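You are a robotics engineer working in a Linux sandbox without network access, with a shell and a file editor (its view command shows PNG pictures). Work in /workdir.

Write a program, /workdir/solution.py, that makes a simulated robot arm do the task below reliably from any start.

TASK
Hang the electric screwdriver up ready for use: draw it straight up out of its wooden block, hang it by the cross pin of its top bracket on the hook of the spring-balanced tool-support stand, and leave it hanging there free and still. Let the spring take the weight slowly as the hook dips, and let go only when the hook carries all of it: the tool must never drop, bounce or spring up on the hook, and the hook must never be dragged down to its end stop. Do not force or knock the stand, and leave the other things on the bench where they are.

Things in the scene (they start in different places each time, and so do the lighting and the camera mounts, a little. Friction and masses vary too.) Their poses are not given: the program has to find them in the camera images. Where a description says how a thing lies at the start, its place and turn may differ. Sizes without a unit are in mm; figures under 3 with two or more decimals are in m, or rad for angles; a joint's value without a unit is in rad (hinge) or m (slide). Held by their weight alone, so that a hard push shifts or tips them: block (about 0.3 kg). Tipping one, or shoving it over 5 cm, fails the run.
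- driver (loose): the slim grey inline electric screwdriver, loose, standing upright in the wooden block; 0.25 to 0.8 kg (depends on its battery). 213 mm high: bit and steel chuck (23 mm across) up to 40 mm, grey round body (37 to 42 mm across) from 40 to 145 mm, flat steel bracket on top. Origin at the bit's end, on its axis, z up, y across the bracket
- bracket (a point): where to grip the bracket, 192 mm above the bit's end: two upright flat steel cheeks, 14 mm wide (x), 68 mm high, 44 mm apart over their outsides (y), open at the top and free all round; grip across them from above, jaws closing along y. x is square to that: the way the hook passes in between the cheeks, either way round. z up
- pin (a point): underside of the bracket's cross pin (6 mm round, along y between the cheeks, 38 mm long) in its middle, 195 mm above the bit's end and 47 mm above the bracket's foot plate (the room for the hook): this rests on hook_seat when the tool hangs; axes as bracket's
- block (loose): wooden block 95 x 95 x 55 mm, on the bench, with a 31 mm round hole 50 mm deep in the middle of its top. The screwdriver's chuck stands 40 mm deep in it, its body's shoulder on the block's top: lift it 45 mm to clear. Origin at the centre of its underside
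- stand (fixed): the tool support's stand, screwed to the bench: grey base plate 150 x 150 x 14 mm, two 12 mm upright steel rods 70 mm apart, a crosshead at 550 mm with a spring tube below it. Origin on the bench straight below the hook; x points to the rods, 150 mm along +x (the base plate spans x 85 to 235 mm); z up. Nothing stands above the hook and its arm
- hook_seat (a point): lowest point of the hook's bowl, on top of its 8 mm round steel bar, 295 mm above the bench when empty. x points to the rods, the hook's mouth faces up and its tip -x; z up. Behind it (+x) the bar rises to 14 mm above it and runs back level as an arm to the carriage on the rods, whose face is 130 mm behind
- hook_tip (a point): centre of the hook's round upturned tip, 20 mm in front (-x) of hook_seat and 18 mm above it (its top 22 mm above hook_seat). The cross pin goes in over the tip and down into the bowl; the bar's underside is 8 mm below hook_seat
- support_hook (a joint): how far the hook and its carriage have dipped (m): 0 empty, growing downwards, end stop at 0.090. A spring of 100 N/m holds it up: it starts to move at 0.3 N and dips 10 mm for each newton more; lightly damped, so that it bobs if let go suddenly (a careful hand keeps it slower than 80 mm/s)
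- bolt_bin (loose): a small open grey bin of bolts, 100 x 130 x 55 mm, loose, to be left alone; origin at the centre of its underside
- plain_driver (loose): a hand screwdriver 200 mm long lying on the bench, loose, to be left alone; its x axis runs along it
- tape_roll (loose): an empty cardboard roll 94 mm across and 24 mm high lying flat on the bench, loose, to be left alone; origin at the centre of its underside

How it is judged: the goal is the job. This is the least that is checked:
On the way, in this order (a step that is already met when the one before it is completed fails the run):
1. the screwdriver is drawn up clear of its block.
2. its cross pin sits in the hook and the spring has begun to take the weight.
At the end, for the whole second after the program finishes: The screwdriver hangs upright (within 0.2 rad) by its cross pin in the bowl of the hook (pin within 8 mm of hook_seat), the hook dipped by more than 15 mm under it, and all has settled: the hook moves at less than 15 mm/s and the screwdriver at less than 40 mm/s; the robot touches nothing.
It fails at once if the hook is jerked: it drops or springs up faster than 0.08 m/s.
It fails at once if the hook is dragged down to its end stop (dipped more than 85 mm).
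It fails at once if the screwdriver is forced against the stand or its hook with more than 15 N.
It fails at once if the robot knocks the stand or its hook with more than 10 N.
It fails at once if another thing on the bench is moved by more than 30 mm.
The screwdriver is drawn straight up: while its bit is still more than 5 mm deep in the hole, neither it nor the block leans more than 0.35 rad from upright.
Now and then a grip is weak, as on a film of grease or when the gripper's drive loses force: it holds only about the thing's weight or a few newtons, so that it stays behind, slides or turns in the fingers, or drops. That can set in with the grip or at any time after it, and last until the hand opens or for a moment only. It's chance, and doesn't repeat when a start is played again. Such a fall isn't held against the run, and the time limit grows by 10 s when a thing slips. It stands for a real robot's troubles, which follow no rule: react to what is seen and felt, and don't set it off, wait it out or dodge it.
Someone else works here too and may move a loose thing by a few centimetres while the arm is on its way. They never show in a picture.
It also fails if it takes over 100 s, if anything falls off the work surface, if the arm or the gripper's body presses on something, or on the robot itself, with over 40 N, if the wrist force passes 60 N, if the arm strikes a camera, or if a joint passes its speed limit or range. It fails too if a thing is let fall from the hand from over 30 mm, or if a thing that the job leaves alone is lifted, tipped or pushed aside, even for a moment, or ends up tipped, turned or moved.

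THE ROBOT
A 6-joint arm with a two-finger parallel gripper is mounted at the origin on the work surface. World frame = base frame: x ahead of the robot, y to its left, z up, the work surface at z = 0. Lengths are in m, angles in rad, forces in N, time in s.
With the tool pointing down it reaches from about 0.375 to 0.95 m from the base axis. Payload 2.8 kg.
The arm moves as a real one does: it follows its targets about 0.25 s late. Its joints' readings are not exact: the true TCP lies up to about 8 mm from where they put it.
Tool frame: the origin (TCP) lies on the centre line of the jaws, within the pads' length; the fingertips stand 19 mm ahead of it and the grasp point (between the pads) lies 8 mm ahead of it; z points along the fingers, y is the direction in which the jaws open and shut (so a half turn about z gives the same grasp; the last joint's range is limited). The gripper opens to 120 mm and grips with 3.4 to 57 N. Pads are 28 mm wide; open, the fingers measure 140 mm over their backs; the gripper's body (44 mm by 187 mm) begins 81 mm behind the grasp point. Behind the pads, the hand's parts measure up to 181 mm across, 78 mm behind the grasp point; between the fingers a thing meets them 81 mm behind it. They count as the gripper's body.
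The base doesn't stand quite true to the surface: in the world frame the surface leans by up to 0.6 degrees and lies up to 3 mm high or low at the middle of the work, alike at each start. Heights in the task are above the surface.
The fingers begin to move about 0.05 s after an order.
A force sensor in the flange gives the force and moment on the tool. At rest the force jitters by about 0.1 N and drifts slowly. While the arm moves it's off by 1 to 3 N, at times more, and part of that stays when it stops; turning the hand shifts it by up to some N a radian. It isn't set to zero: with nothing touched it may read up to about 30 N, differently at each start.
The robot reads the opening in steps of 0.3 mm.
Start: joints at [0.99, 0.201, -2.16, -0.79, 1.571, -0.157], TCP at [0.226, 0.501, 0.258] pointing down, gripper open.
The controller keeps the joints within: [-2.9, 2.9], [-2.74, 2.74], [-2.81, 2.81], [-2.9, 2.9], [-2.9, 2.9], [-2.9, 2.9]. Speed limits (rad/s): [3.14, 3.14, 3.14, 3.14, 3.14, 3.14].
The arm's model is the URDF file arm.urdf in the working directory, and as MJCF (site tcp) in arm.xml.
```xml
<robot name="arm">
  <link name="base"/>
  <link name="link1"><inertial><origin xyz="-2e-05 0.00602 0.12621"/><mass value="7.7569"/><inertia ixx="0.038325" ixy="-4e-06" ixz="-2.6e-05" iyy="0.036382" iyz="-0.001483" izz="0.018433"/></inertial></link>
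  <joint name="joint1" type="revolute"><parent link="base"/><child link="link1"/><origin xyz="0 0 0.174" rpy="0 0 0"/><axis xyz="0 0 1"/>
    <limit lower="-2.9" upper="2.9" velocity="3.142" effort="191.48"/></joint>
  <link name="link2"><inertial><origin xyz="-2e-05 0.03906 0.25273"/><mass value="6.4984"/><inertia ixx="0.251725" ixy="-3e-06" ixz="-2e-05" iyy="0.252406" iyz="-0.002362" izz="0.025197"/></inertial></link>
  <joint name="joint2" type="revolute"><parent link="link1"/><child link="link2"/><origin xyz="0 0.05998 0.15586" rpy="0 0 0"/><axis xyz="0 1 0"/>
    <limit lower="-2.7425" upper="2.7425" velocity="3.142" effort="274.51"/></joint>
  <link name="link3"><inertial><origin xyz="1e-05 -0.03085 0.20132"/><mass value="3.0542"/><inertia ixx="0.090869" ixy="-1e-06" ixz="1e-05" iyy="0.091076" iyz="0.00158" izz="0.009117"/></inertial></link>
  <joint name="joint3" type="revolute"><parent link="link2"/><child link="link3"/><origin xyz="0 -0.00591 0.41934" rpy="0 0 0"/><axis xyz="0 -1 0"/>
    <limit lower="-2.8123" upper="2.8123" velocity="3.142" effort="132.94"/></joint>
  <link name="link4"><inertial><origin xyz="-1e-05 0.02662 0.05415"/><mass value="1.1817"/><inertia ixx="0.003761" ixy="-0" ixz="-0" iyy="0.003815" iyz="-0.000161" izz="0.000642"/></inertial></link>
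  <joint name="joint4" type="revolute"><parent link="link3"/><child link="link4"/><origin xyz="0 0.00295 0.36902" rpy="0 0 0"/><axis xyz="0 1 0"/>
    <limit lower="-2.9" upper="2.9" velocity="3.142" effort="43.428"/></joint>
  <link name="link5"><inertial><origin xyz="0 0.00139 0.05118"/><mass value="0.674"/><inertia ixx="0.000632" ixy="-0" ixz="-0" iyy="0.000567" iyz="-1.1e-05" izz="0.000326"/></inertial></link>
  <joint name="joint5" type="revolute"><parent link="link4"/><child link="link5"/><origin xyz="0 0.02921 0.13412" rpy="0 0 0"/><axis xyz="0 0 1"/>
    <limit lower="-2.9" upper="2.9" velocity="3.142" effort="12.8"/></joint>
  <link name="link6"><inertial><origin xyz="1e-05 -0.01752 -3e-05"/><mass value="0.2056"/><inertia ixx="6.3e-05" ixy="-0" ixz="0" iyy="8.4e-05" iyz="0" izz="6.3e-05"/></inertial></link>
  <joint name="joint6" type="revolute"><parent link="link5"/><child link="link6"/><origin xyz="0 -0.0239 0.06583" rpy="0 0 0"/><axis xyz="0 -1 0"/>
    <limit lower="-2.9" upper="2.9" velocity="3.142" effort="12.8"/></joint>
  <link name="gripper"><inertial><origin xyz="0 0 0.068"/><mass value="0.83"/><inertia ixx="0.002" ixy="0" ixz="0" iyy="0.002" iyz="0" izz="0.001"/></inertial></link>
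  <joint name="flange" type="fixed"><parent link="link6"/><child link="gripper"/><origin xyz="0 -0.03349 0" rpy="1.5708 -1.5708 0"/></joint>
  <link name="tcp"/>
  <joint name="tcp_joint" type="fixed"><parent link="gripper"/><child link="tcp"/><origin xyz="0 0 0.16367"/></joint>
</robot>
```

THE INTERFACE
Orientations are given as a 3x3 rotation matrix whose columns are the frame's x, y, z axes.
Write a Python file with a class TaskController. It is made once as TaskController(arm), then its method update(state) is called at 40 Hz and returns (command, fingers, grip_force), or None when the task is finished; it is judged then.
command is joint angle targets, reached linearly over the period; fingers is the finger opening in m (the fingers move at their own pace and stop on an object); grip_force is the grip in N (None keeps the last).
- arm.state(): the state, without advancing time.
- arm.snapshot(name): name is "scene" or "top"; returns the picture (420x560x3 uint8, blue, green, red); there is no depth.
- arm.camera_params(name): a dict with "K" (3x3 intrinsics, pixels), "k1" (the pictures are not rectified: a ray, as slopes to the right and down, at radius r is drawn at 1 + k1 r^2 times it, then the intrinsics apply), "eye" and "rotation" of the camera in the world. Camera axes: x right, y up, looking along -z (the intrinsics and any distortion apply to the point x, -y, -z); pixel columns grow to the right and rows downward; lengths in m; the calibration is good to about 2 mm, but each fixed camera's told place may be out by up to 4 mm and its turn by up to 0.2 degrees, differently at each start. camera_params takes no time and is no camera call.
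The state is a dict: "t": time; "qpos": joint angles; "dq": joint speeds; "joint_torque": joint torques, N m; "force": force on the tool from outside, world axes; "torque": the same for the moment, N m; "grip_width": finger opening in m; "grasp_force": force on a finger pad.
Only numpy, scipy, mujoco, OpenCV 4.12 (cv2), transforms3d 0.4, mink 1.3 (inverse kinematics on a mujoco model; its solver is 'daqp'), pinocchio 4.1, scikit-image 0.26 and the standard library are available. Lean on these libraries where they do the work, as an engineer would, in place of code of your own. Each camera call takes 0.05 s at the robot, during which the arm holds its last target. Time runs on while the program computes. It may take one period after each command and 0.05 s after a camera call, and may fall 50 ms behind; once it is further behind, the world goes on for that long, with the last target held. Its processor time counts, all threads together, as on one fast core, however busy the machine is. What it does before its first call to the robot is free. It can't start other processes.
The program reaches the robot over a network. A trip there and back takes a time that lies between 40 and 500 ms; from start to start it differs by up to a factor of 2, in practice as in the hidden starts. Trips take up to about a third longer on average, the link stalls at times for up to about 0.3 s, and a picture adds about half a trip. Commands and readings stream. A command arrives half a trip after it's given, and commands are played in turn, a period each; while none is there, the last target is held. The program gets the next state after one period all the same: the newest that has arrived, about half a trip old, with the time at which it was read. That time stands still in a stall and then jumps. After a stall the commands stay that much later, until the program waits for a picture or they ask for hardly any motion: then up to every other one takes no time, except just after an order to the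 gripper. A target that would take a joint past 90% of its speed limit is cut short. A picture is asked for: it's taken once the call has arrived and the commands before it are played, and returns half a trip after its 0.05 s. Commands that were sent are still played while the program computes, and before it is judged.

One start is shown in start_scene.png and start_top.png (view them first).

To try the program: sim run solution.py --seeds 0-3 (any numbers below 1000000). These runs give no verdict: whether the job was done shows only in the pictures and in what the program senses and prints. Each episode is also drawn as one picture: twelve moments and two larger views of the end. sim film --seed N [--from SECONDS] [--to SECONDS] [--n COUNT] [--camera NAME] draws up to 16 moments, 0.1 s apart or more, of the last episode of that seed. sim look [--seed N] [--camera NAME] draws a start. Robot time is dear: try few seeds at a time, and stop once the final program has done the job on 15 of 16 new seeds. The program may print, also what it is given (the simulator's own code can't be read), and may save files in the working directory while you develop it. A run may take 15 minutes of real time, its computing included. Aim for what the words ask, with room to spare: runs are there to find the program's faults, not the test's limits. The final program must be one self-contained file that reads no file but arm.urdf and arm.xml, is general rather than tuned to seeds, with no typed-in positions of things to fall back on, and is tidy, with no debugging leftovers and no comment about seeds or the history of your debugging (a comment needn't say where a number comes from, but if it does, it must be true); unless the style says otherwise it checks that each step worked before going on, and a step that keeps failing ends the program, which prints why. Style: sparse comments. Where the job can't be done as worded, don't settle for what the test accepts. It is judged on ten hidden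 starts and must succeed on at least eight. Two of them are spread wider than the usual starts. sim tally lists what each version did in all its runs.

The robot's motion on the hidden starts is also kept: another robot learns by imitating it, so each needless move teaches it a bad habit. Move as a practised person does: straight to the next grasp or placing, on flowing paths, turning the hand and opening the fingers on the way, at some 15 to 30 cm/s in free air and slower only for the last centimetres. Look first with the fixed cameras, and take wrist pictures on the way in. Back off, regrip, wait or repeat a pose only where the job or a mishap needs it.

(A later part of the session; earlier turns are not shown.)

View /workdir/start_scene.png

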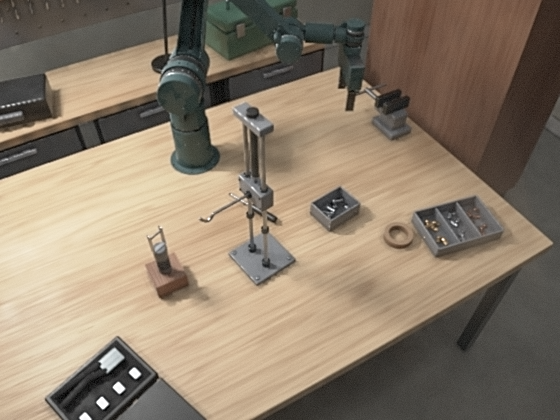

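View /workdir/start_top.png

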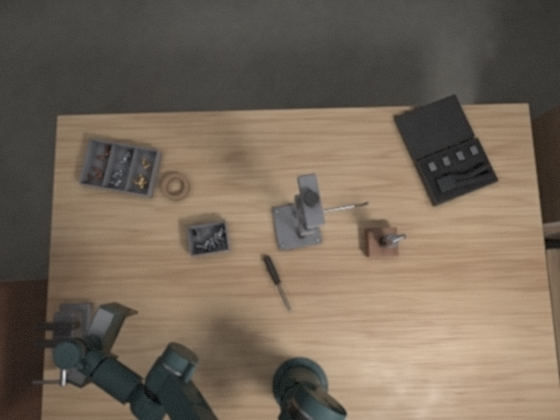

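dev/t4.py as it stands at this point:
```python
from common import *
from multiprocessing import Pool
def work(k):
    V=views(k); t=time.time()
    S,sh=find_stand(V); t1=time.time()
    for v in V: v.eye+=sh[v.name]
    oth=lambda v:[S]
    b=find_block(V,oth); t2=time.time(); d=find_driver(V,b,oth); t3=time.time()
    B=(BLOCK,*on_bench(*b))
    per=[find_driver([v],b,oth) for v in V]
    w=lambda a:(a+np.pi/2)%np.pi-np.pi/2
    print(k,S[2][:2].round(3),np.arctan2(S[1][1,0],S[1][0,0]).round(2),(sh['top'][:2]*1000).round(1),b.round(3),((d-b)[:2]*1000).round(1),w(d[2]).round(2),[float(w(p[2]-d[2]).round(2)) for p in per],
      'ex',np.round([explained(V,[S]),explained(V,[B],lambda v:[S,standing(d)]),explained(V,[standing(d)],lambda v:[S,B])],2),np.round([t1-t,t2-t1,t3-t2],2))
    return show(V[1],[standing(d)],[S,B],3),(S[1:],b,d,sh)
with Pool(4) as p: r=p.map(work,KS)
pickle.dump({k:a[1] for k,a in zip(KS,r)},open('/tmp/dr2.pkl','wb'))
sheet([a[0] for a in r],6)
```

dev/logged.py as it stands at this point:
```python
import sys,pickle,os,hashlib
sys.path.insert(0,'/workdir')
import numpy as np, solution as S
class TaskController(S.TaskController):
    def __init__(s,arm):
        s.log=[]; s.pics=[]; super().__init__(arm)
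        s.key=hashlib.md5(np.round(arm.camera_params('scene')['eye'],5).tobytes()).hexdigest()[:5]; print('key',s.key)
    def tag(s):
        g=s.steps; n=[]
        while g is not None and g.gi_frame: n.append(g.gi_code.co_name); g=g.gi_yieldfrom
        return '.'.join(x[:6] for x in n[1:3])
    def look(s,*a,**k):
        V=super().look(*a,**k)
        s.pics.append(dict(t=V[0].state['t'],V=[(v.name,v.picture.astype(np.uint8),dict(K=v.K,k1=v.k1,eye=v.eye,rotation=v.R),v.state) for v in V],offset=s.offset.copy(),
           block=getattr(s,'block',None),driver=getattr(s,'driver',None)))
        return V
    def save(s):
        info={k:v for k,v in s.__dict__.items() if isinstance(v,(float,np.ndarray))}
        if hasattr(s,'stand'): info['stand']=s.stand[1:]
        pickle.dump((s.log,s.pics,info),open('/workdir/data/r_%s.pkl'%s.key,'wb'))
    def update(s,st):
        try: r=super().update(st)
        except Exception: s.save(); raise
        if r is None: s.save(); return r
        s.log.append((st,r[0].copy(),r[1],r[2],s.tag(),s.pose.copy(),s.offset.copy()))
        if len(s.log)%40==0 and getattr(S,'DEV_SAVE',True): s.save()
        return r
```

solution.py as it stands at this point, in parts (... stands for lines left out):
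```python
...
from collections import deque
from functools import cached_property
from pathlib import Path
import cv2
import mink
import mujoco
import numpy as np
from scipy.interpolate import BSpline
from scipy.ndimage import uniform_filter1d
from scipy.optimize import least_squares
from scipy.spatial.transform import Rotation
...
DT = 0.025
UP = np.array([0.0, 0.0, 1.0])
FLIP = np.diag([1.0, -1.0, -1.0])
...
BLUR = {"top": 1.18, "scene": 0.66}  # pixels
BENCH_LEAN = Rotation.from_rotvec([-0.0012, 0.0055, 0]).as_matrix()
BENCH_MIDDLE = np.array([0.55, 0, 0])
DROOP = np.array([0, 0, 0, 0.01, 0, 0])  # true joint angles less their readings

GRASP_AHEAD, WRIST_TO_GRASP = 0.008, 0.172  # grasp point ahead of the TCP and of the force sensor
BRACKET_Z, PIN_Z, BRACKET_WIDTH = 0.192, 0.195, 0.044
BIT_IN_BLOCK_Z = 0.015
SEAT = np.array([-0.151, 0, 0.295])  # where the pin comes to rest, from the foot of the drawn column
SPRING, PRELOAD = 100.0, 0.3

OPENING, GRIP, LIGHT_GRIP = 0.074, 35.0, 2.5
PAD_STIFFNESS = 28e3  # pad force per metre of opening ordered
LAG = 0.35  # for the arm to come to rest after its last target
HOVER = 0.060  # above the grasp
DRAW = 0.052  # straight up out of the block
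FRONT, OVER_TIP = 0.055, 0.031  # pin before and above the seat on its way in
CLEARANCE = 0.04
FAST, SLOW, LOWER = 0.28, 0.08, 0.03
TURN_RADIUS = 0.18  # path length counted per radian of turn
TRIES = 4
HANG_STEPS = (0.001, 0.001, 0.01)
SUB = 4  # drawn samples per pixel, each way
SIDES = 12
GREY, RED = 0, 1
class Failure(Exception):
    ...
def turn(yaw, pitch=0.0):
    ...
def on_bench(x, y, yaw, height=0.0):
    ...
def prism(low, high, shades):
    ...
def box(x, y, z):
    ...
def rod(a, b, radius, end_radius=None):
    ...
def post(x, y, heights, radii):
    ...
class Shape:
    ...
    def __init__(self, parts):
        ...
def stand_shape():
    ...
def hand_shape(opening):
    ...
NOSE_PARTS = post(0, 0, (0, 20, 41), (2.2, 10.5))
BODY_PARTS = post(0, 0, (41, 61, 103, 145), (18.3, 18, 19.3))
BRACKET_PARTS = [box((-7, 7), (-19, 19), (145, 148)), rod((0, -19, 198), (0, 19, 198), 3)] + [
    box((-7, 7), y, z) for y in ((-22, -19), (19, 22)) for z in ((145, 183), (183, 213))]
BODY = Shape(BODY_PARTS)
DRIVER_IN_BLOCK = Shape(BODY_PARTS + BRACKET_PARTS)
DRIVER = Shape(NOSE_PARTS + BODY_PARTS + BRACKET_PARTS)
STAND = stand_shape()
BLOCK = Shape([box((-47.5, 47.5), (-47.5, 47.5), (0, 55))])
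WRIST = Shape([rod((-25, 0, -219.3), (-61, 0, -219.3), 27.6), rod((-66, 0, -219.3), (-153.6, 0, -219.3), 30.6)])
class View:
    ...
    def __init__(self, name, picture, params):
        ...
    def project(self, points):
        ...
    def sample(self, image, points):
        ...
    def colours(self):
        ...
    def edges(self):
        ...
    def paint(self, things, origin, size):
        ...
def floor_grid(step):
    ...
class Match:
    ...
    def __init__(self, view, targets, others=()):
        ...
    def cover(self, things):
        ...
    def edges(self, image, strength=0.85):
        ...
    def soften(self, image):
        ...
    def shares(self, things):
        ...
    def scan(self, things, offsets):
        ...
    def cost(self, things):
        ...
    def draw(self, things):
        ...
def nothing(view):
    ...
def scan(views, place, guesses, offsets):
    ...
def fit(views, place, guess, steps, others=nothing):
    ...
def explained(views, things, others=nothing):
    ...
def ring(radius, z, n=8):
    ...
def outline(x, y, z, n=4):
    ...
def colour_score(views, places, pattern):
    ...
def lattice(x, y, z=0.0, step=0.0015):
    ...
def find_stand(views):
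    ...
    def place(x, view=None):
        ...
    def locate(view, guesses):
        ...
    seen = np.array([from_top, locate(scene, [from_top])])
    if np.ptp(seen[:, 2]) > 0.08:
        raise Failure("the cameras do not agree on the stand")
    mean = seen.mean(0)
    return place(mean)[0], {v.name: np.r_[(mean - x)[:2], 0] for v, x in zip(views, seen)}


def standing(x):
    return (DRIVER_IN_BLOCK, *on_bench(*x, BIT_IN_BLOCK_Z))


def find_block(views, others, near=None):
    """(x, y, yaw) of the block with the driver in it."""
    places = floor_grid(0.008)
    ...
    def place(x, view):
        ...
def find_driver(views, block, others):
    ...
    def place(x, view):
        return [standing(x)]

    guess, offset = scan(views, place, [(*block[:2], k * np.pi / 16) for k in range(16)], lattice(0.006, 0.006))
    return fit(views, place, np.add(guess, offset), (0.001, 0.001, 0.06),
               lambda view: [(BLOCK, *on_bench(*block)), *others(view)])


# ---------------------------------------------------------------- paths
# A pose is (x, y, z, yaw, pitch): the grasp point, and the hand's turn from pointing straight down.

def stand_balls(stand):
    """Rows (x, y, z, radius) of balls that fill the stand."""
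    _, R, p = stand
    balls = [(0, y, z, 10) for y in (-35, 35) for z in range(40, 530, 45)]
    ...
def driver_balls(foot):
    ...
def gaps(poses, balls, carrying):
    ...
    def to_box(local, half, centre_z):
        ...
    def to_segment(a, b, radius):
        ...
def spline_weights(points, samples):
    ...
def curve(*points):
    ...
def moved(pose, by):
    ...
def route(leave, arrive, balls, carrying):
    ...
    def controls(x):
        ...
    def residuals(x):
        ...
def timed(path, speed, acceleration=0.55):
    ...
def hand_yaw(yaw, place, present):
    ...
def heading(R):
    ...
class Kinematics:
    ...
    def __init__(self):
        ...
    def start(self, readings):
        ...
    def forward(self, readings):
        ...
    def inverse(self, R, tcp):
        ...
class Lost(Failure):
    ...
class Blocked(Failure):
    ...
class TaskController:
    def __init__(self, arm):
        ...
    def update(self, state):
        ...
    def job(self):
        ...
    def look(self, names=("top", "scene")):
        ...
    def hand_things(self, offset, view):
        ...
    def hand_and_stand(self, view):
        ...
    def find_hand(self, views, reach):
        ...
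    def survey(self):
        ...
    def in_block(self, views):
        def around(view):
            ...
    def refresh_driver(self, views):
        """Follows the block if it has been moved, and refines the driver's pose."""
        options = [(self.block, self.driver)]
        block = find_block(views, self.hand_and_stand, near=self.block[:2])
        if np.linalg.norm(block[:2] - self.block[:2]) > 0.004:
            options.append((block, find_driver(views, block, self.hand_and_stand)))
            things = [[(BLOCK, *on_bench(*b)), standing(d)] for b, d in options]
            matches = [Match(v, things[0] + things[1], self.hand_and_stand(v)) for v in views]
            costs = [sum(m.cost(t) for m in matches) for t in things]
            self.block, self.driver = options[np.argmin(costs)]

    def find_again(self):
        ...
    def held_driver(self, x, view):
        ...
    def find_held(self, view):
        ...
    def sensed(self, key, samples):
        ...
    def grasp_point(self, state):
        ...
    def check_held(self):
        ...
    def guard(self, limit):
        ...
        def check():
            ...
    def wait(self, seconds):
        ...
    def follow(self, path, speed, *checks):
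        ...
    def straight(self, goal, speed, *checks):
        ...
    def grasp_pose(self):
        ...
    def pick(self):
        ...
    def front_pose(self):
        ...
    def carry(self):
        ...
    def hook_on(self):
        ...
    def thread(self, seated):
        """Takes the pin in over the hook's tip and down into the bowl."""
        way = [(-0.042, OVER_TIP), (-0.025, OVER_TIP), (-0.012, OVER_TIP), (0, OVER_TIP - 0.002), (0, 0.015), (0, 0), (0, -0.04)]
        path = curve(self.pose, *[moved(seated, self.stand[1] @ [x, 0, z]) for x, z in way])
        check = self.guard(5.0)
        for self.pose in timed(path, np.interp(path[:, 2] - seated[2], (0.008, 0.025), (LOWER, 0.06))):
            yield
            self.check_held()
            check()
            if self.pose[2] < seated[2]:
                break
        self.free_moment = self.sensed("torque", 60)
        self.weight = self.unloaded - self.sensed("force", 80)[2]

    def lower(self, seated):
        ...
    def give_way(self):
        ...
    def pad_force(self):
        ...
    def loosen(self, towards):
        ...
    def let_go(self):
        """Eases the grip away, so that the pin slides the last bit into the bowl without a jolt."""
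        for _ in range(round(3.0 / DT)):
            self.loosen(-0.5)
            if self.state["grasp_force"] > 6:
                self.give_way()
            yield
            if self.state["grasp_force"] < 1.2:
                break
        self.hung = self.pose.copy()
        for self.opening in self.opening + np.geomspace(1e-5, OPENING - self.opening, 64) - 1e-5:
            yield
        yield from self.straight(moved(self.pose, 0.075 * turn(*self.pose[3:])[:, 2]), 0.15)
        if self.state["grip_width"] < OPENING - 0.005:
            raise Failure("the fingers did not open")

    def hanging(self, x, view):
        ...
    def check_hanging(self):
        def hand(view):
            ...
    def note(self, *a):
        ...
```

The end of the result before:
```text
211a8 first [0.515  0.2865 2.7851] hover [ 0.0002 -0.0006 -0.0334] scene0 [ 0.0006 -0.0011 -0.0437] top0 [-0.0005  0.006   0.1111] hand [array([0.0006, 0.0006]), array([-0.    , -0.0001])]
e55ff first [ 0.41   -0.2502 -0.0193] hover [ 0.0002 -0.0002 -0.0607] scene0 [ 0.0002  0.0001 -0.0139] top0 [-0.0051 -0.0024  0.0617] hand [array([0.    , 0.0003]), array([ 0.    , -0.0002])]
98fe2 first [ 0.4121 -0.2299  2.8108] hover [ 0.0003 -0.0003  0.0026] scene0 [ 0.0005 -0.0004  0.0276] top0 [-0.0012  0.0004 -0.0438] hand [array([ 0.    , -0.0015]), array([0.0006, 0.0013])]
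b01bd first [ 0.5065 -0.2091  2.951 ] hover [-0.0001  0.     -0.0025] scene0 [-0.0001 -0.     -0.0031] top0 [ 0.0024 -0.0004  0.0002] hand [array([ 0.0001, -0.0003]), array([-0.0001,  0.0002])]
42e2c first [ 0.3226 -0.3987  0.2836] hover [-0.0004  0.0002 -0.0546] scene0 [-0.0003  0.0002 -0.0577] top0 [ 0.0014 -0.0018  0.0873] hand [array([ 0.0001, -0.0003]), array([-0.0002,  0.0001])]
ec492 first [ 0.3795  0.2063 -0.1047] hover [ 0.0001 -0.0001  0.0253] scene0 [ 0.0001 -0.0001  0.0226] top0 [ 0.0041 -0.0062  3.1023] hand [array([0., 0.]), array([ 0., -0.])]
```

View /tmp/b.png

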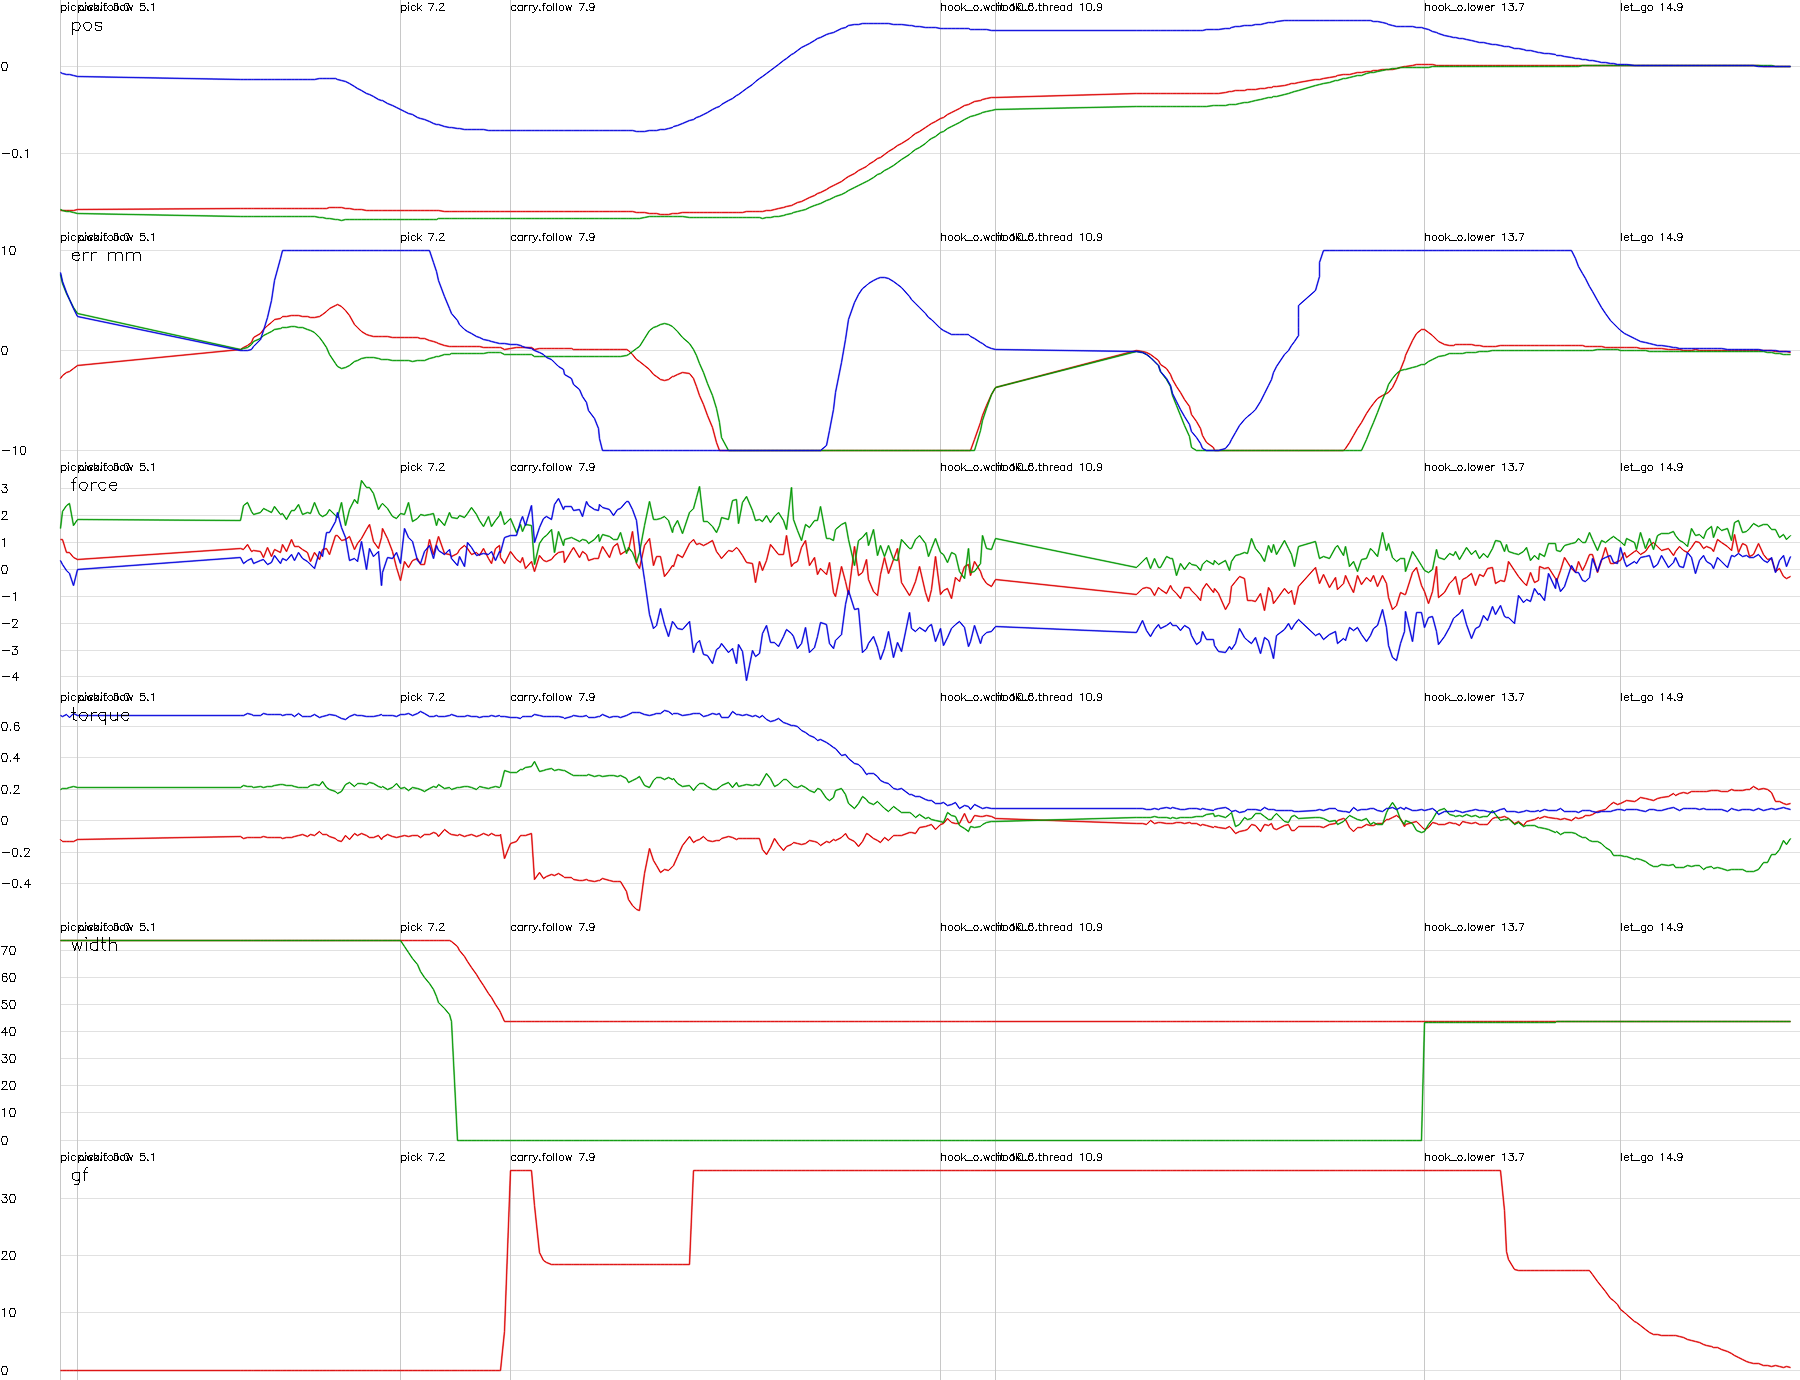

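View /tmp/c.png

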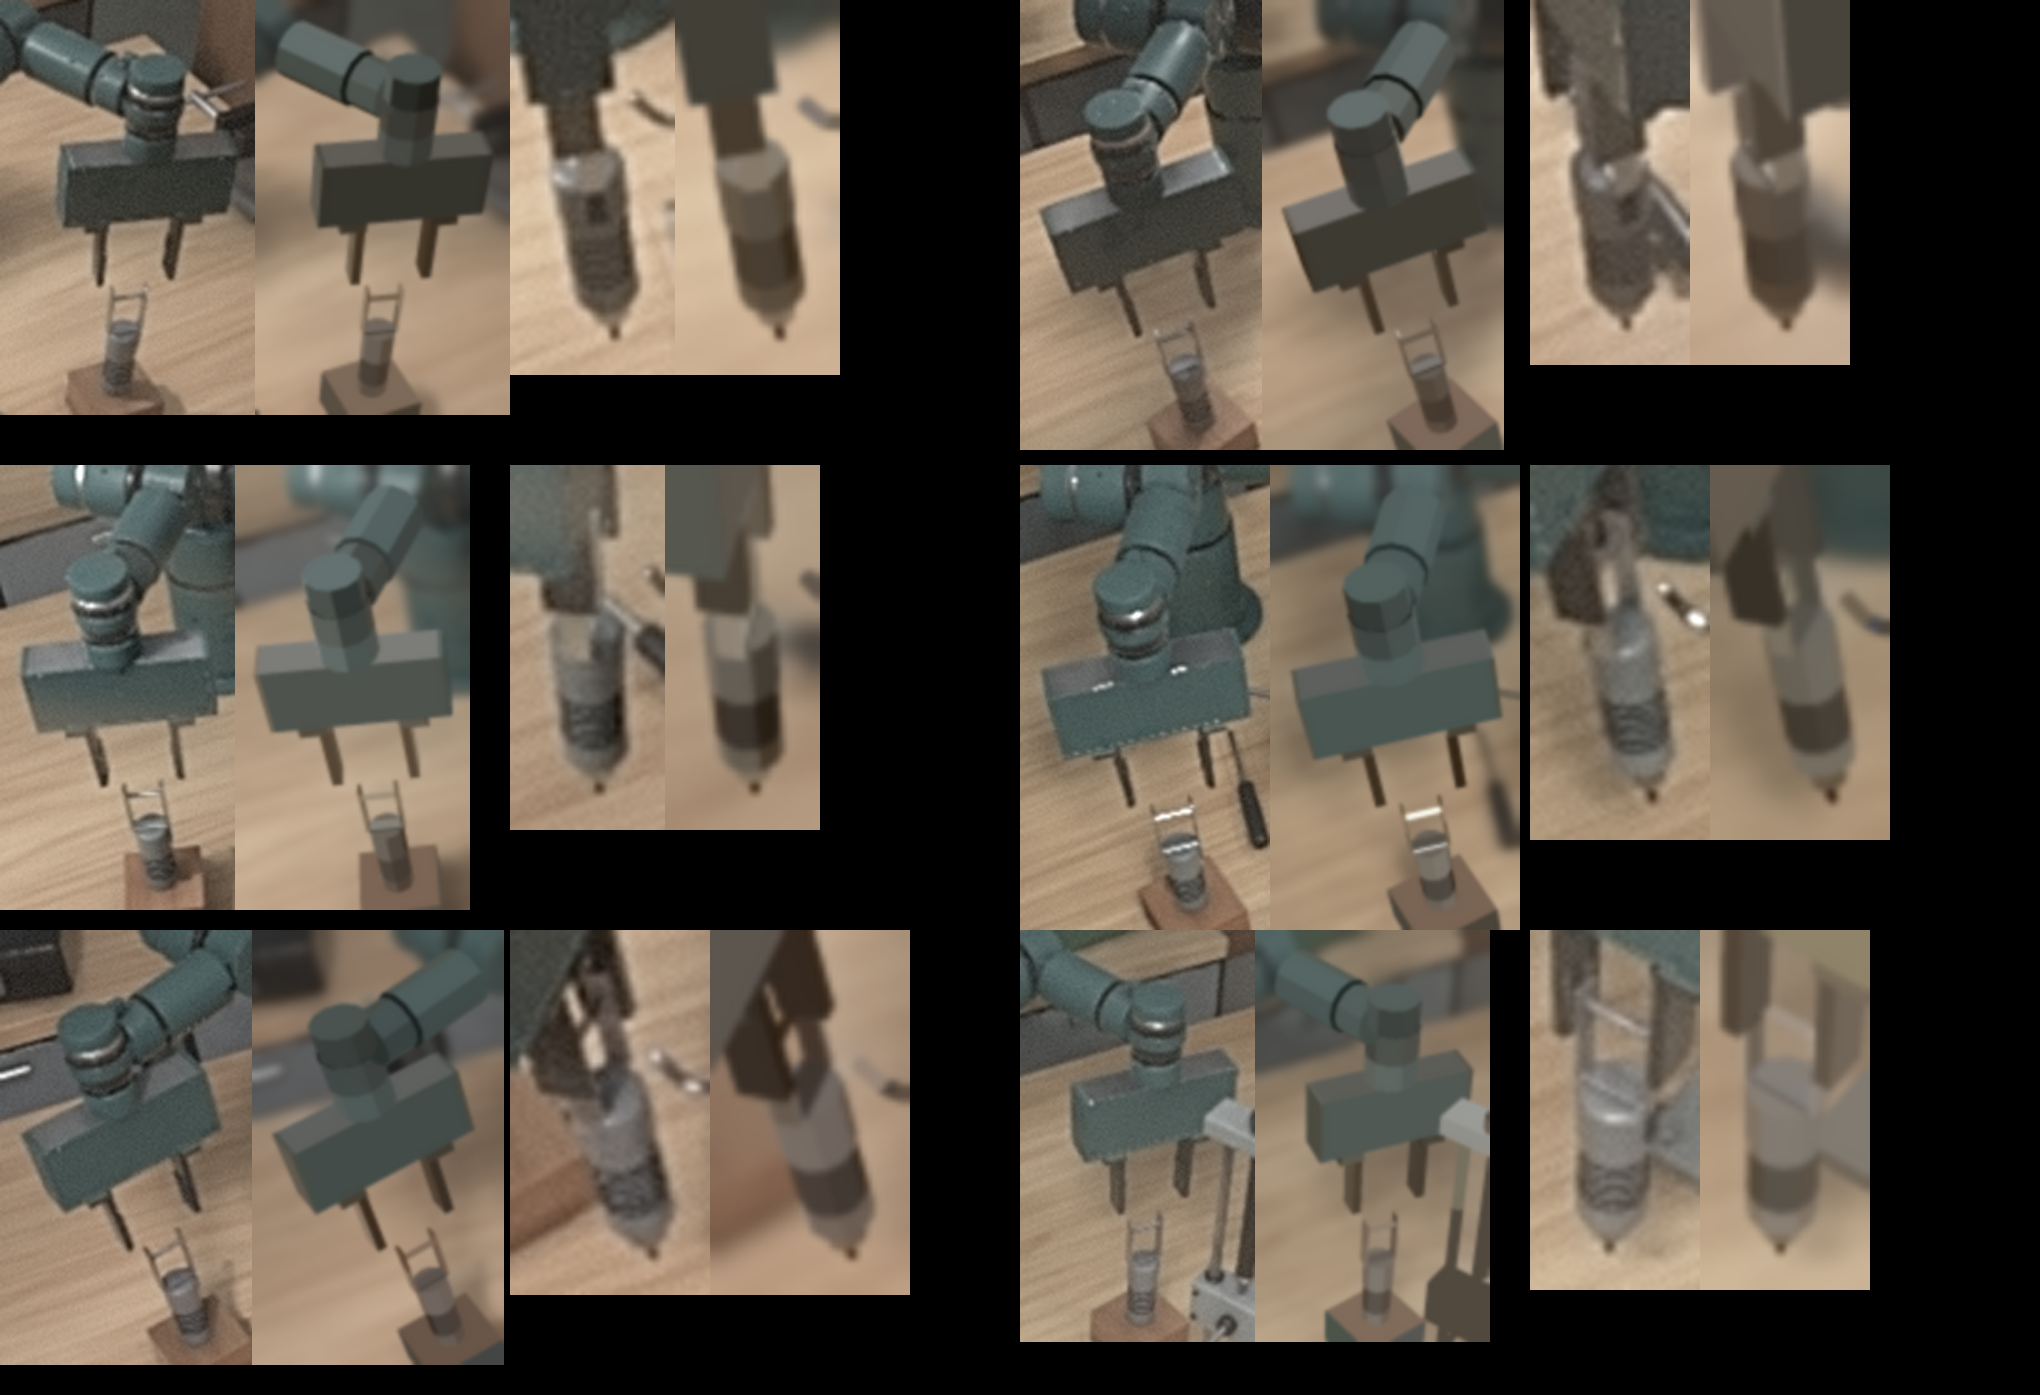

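```bash
cd /workdir; python3 - <<'E'
s=open('solution.py').read()
def rep(a,b):
    global s
    assert a in s,a
    s=s.replace(a,b)
a=s.index("def standing(x):"); b=s.index("# ---------------------------------------------------------------- paths")
s=s[:a]+'''def standing(x, nose=False):
    return (DRIVER if nose else DRIVER_IN_BLOCK, *on_bench(*x[:3], x[3] + BIT_IN_BLOCK_Z))


def find_block(views, others, near=None):
    """(x, y, yaw, height) of the block; the height takes up what the cameras disagree by."""
    places = floor_grid(0.008)
    if near is not None:
        places = places[np.linalg.norm(places[:, :2] - near[:2], axis=1) < 0.1]
    pattern = [(RED, ring(38, 55), 2), (RED, ring(85, 55), -1), (GREY, np.linspace(0.07 * UP, 0.15 * UP, 4), 0.7)]
    centre = places[colour_score(views, places, pattern).argmax()]
    height = [] if near is None else [near[3]]

    def place(x, view):
        x, y, yaw, z = np.r_[x, height][:4]
        return [(BLOCK, *on_bench(x, y, yaw, z)), (BODY, *on_bench(x, y, 0, z + BIT_IN_BLOCK_Z))]

    guesses = [(*centre[:2], k * np.pi / 20, sum(height)) for k in range(10)]
    guess, offset = scan(views, place, guesses, lattice(0.018, 0.018, 0 if height else 0.006))
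    guess = np.add(guess, (*offset[:2], 0, offset[2]))
    free = 4 - len(height)
    return np.r_[fit(views, place, guess[:free], (0.001, 0.001, 0.03, 0.001)[:free], others), height]


def find_driver(views, block, others):
    """(x, y, yaw, height) of the driver standing in the block."""
    def place(x, view):
        return [standing((*x, block[3]))]

    guess, offset = scan(views, place, [(*block[:2], k * np.pi / 16) for k in range(16)], lattice(0.006, 0.006))
    return np.r_[fit(views, place, np.add(guess, offset), (0.001, 0.001, 0.06),
                     lambda view: [(BLOCK, *on_bench(*block)), *others(view)]), block[3]]


'''.replace("def standing(x, nose=False):\n    return (DRIVER if nose else DRIVER_IN_BLOCK,","def standing(x):\n    return (DRIVER_IN_BLOCK,")+s[b:]
rep("near=self.block[:2])","near=self.block)")
rep("""round(3.0 / DT)):
            self.loosen(-0.5)""","""round(2.0 / DT)):
            self.loosen(-1.0)""")
rep('''if self.state["grasp_force"] < 1.2:''','''if self.state["grasp_force"] < 2.2:''')
rep("""        way = [(-0.042, OVER_TIP), (-0.025""","""        way = [(-0.050, OVER_TIP), (-0.040, OVER_TIP), (-0.025""")
rep("-0.151, 0, 0.295","-0.1505, 0, 0.295")
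open('solution.py','w').write(s)
s=open('dev/logged.py').read()
s=s.replace("        if r is None: s.save(); return r","""        if r is None:
            g=[(l[0]['t'],l[0]['grasp_force']) for l in s.log if ('carry' in l[4] or 'thread' in l[4] or 'hook_o.wait' in l[4]) and l[0]['grasp_force']<30]
            if len(g)>2: print('WEAK',g[0],g[len(g)//2],g[-1])
            s.save(); return r""")
open('dev/logged.py','w').write(s)
E
cd dev; OPENBLAS_NUM_THREADS=1 python3 t4.py | sort -n | cut -c1-140; cd ..
```

```text
0 [0.606 0.083] 1.41 [-0.2  0.3] [ 3.520e-01 -3.130e-01  1.294e+00 -1.000e-03] [ 0.5 -0.3] -0.38 [-0.19, 0.02] ex [0.54 0.68 0.57] [0.39 0.1
1 [0.527 0.098] 1.42 [-6.3  2. ] [ 0.485 -0.25   0.176 -0.003] [ 1.2 -0.4] 0.43 [0.06, -0.04] ex [0.54 0.51 0.53] [0.35 0.12 0.07]
2 [0.669 0.089] 1.68 [-3.1  2.2] [ 0.344 -0.409  1.213 -0.003] [ 0.4 -0.6] 0.05 [-0.0, 0.0] ex [0.56 0.59 0.54] [0.32 0.12 0.09]
3 [0.449 0.174] 2.0 [ 1.4 -2.6] [ 0.37  -0.251 -0.066 -0.004] [0.6 0.2] -0.38 [-0.02, 0.0] ex [0.54 0.63 0.57] [0.29 0.13 0.08]
4 [0.637 0.054] 0.93 [-0.7 -0.5] [ 0.511  0.184  1.2   -0.   ] [ 0.6 -1.1] -0.52 [-0.05, 0.0] ex [0.5  0.49 0.54] [0.35 0.17 0.09]
5 [0.485 0.06 ] 1.43 [-0.3  2.5] [ 0.468 -0.334  0.256 -0.001] [-0.5  0.7] 0.64 [0.01, -0.01] ex [0.52 0.5  0.57] [0.32 0.14 0.07]
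6 [0.536 0.036] 1.73 [1.3 0.2] [0.403 0.305 1.425 0.   ] [ 0.  -0.2] -0.58 [0.09, -0.02] ex [0.53 0.62 0.67] [0.39 0.12 0.08]
7 [0.663 0.182] 1.54 [-1.6  2.2] [ 0.43  -0.394  1.316 -0.003] [-0.1 -0. ] 0.17 [-0.22, 0.01] ex [0.53 0.36 0.48] [0.4  0.14 0.07]
8 [0.571 0.124] 1.58 [0.  2.9] [ 0.405 -0.249  0.265 -0.007] [-0.4  0.2] -0.04 [0.05, -0.02] ex [0.48 0.56 0.65] [0.28 0.15 0.08]
9 [0.5   0.057] 1.32 [ 2.9 -0.3] [ 0.513  0.288  1.461 -0.002] [ 0.4 -0.2] -0.36 [0.13, -0.04] ex [0.56 0.54 0.58] [0.27 0.15 0.07]
10 [0.61  0.046] 1.84 [-4.4  1.3] [ 0.573  0.249  0.346 -0.001] [ 0.2 -0.1] 0.17 [-0.06, -0.0] ex [0.54 0.4  0.59] [0.3  0.13 0.08]
11 [ 0.517 -0.027] 1.44 [-0.  -1.1] [ 5.140e-01  2.540e-01  1.271e+00 -1.000e-03] [ 0.4 -0.2] -0.2 [0.07, -0.01] ex [0.53 0.61 0.58] [0.29 0
12 [0.665 0.065] 0.95 [ 2.8 -1.9] [ 0.409 -0.229  1.27  -0.002] [ 1.8 -1. ] -0.34 [-0.06, 0.02] ex [0.48 0.45 0.47] [0.27 0.15 0.07]
13 [0.636 0.02 ] 1.42 [-1.4  0.3] [ 0.487 -0.237  1.167 -0.003] [-0.2 -0.8] -0.33 [-0.08, 0.01] ex [0.55 0.54 0.6 ] [0.31 0.15 0.07]
14 [0.628 0.176] 2.02 [-0.1 -0.3] [ 0.379  0.206  0.168 -0.001] [-0.6  0.4] -0.11 [-0.07, 0.03] ex [0.57 0.58 0.57] [0.29 0.13 0.07]
15 [0.677 0.018] 0.96 [ 0.3 -0.5] [ 4.000e-01  3.580e-01  1.442e+00 -1.000e-03] [-0.2  0.1] -0.24 [-0.07, 0.01] ex [0.5  0.46 0.58] [0.32 0.
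16 [0.639 0.108] 1.73 [2.2 3.5] [ 0.466 -0.285  0.284 -0.003] [-0.4 -0.2] 0.35 [-0.05, 0.01] ex [0.49 0.4  0.6 ] [0.29 0.12 0.07]
17 [0.683 0.081] 1.57 [2.1 0.8] [ 0.517  0.33   0.056 -0.002] [-0.3 -0.1] 0.22 [0.04, 0.0] ex [0.51 0.58 0.7 ] [0.32 0.13 0.07]
18 [ 0.63 -0.03] 1.48 [ 3.6 -2.9] [ 0.52   0.266  0.089 -0.001] [ 0.3 -1.2] 0.2 [0.19, -0.01] ex [0.56 0.44 0.52] [0.35 0.13 0.05]
19 [0.501 0.058] 1.45 [-3.9 -0.9] [ 0.409  0.366  0.04  -0.   ] [ 0.2 -0. ] -0.11 [0.07, -0.05] ex [0.54 0.47 0.63] [0.28 0.14 0.07]
20 [ 0.601 -0.027] 1.73 [ 1.  -0.1] [ 0.548  0.175  0.394 -0.005] [ 0.7 -0. ] 0.62 [0.05, 0.0] ex [0.49 0.46 0.58] [0.32 0.11 0.08]
21 [0.651 0.065] 1.05 [-3.1 -0.6] [4.500e-01 2.780e-01 1.267e+00 1.000e-03] [-2.2  0.4] -0.63 [0.12, -0.04] ex [0.57 0.36 0.55] [0.29 0.12 0
22 [ 0.537 -0.055] 1.55 [-1.2  2.8] [0.522 0.365 0.277 0.001] [ 0.8 -0.1] 0.19 [0.03, 0.01] ex [0.57 0.53 0.63] [0.33 0.12 0.07]
23 [0.631 0.03 ] 0.97 [-0.6  3.1] [ 0.49  -0.269  1.341 -0.002] [-2.1  0.5] -0.19 [-0.01, -0.0] ex [0.52 0.48 0.45] [0.33 0.14 0.07]
24 [0.518 0.159] 1.54 [ 1.9 -3.3] [ 0.452 -0.203  1.237 -0.   ] [ 0.5 -0.3] -0.64 [-0.17, -0.0] ex [0.54 0.57 0.62] [0.31 0.14 0.08]
25 [ 0.63  -0.165] 0.92 [ 2.1 -2.3] [ 0.325 -0.398  0.238  0.003] [0.3 0.1] 0.29 [0.09, -0.03] ex [0.54 0.51 0.53] [0.25 0.14 0.09]
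26 [ 0.543 -0.06 ] 1.49 [1.5 1.9] [ 0.501  0.258  1.28  -0.003] [ 0.1 -0.1] -0.27 [0.06, -0.01] ex [0.43 0.44 0.64] [0.31 0.14 0.06]
27 [ 0.713 -0.017] 1.01 [-0.1  1.8] [ 4.050e-01 -1.990e-01  1.321e+00  1.000e-03] [-0.1 -0.8] -0.04 [0.02, -0.02] ex [0.48 0.44 0.45] [0.38 
28 [0.602 0.047] 1.15 [1.4 0.1] [ 0.548 -0.192  0.363  0.001] [0.7 0.3] 0.13 [0.06, -0.02] ex [0.51 0.43 0.44] [0.3  0.17 0.07]
29 [0.588 0.132] 1.13 [ 2.8 -1.1] [ 0.359 -0.407  1.467  0.   ] [1.9 0.4] 0.17 [0.08, 0.01] ex [0.59 0.5  0.52] [0.29 0.15 0.08]
```

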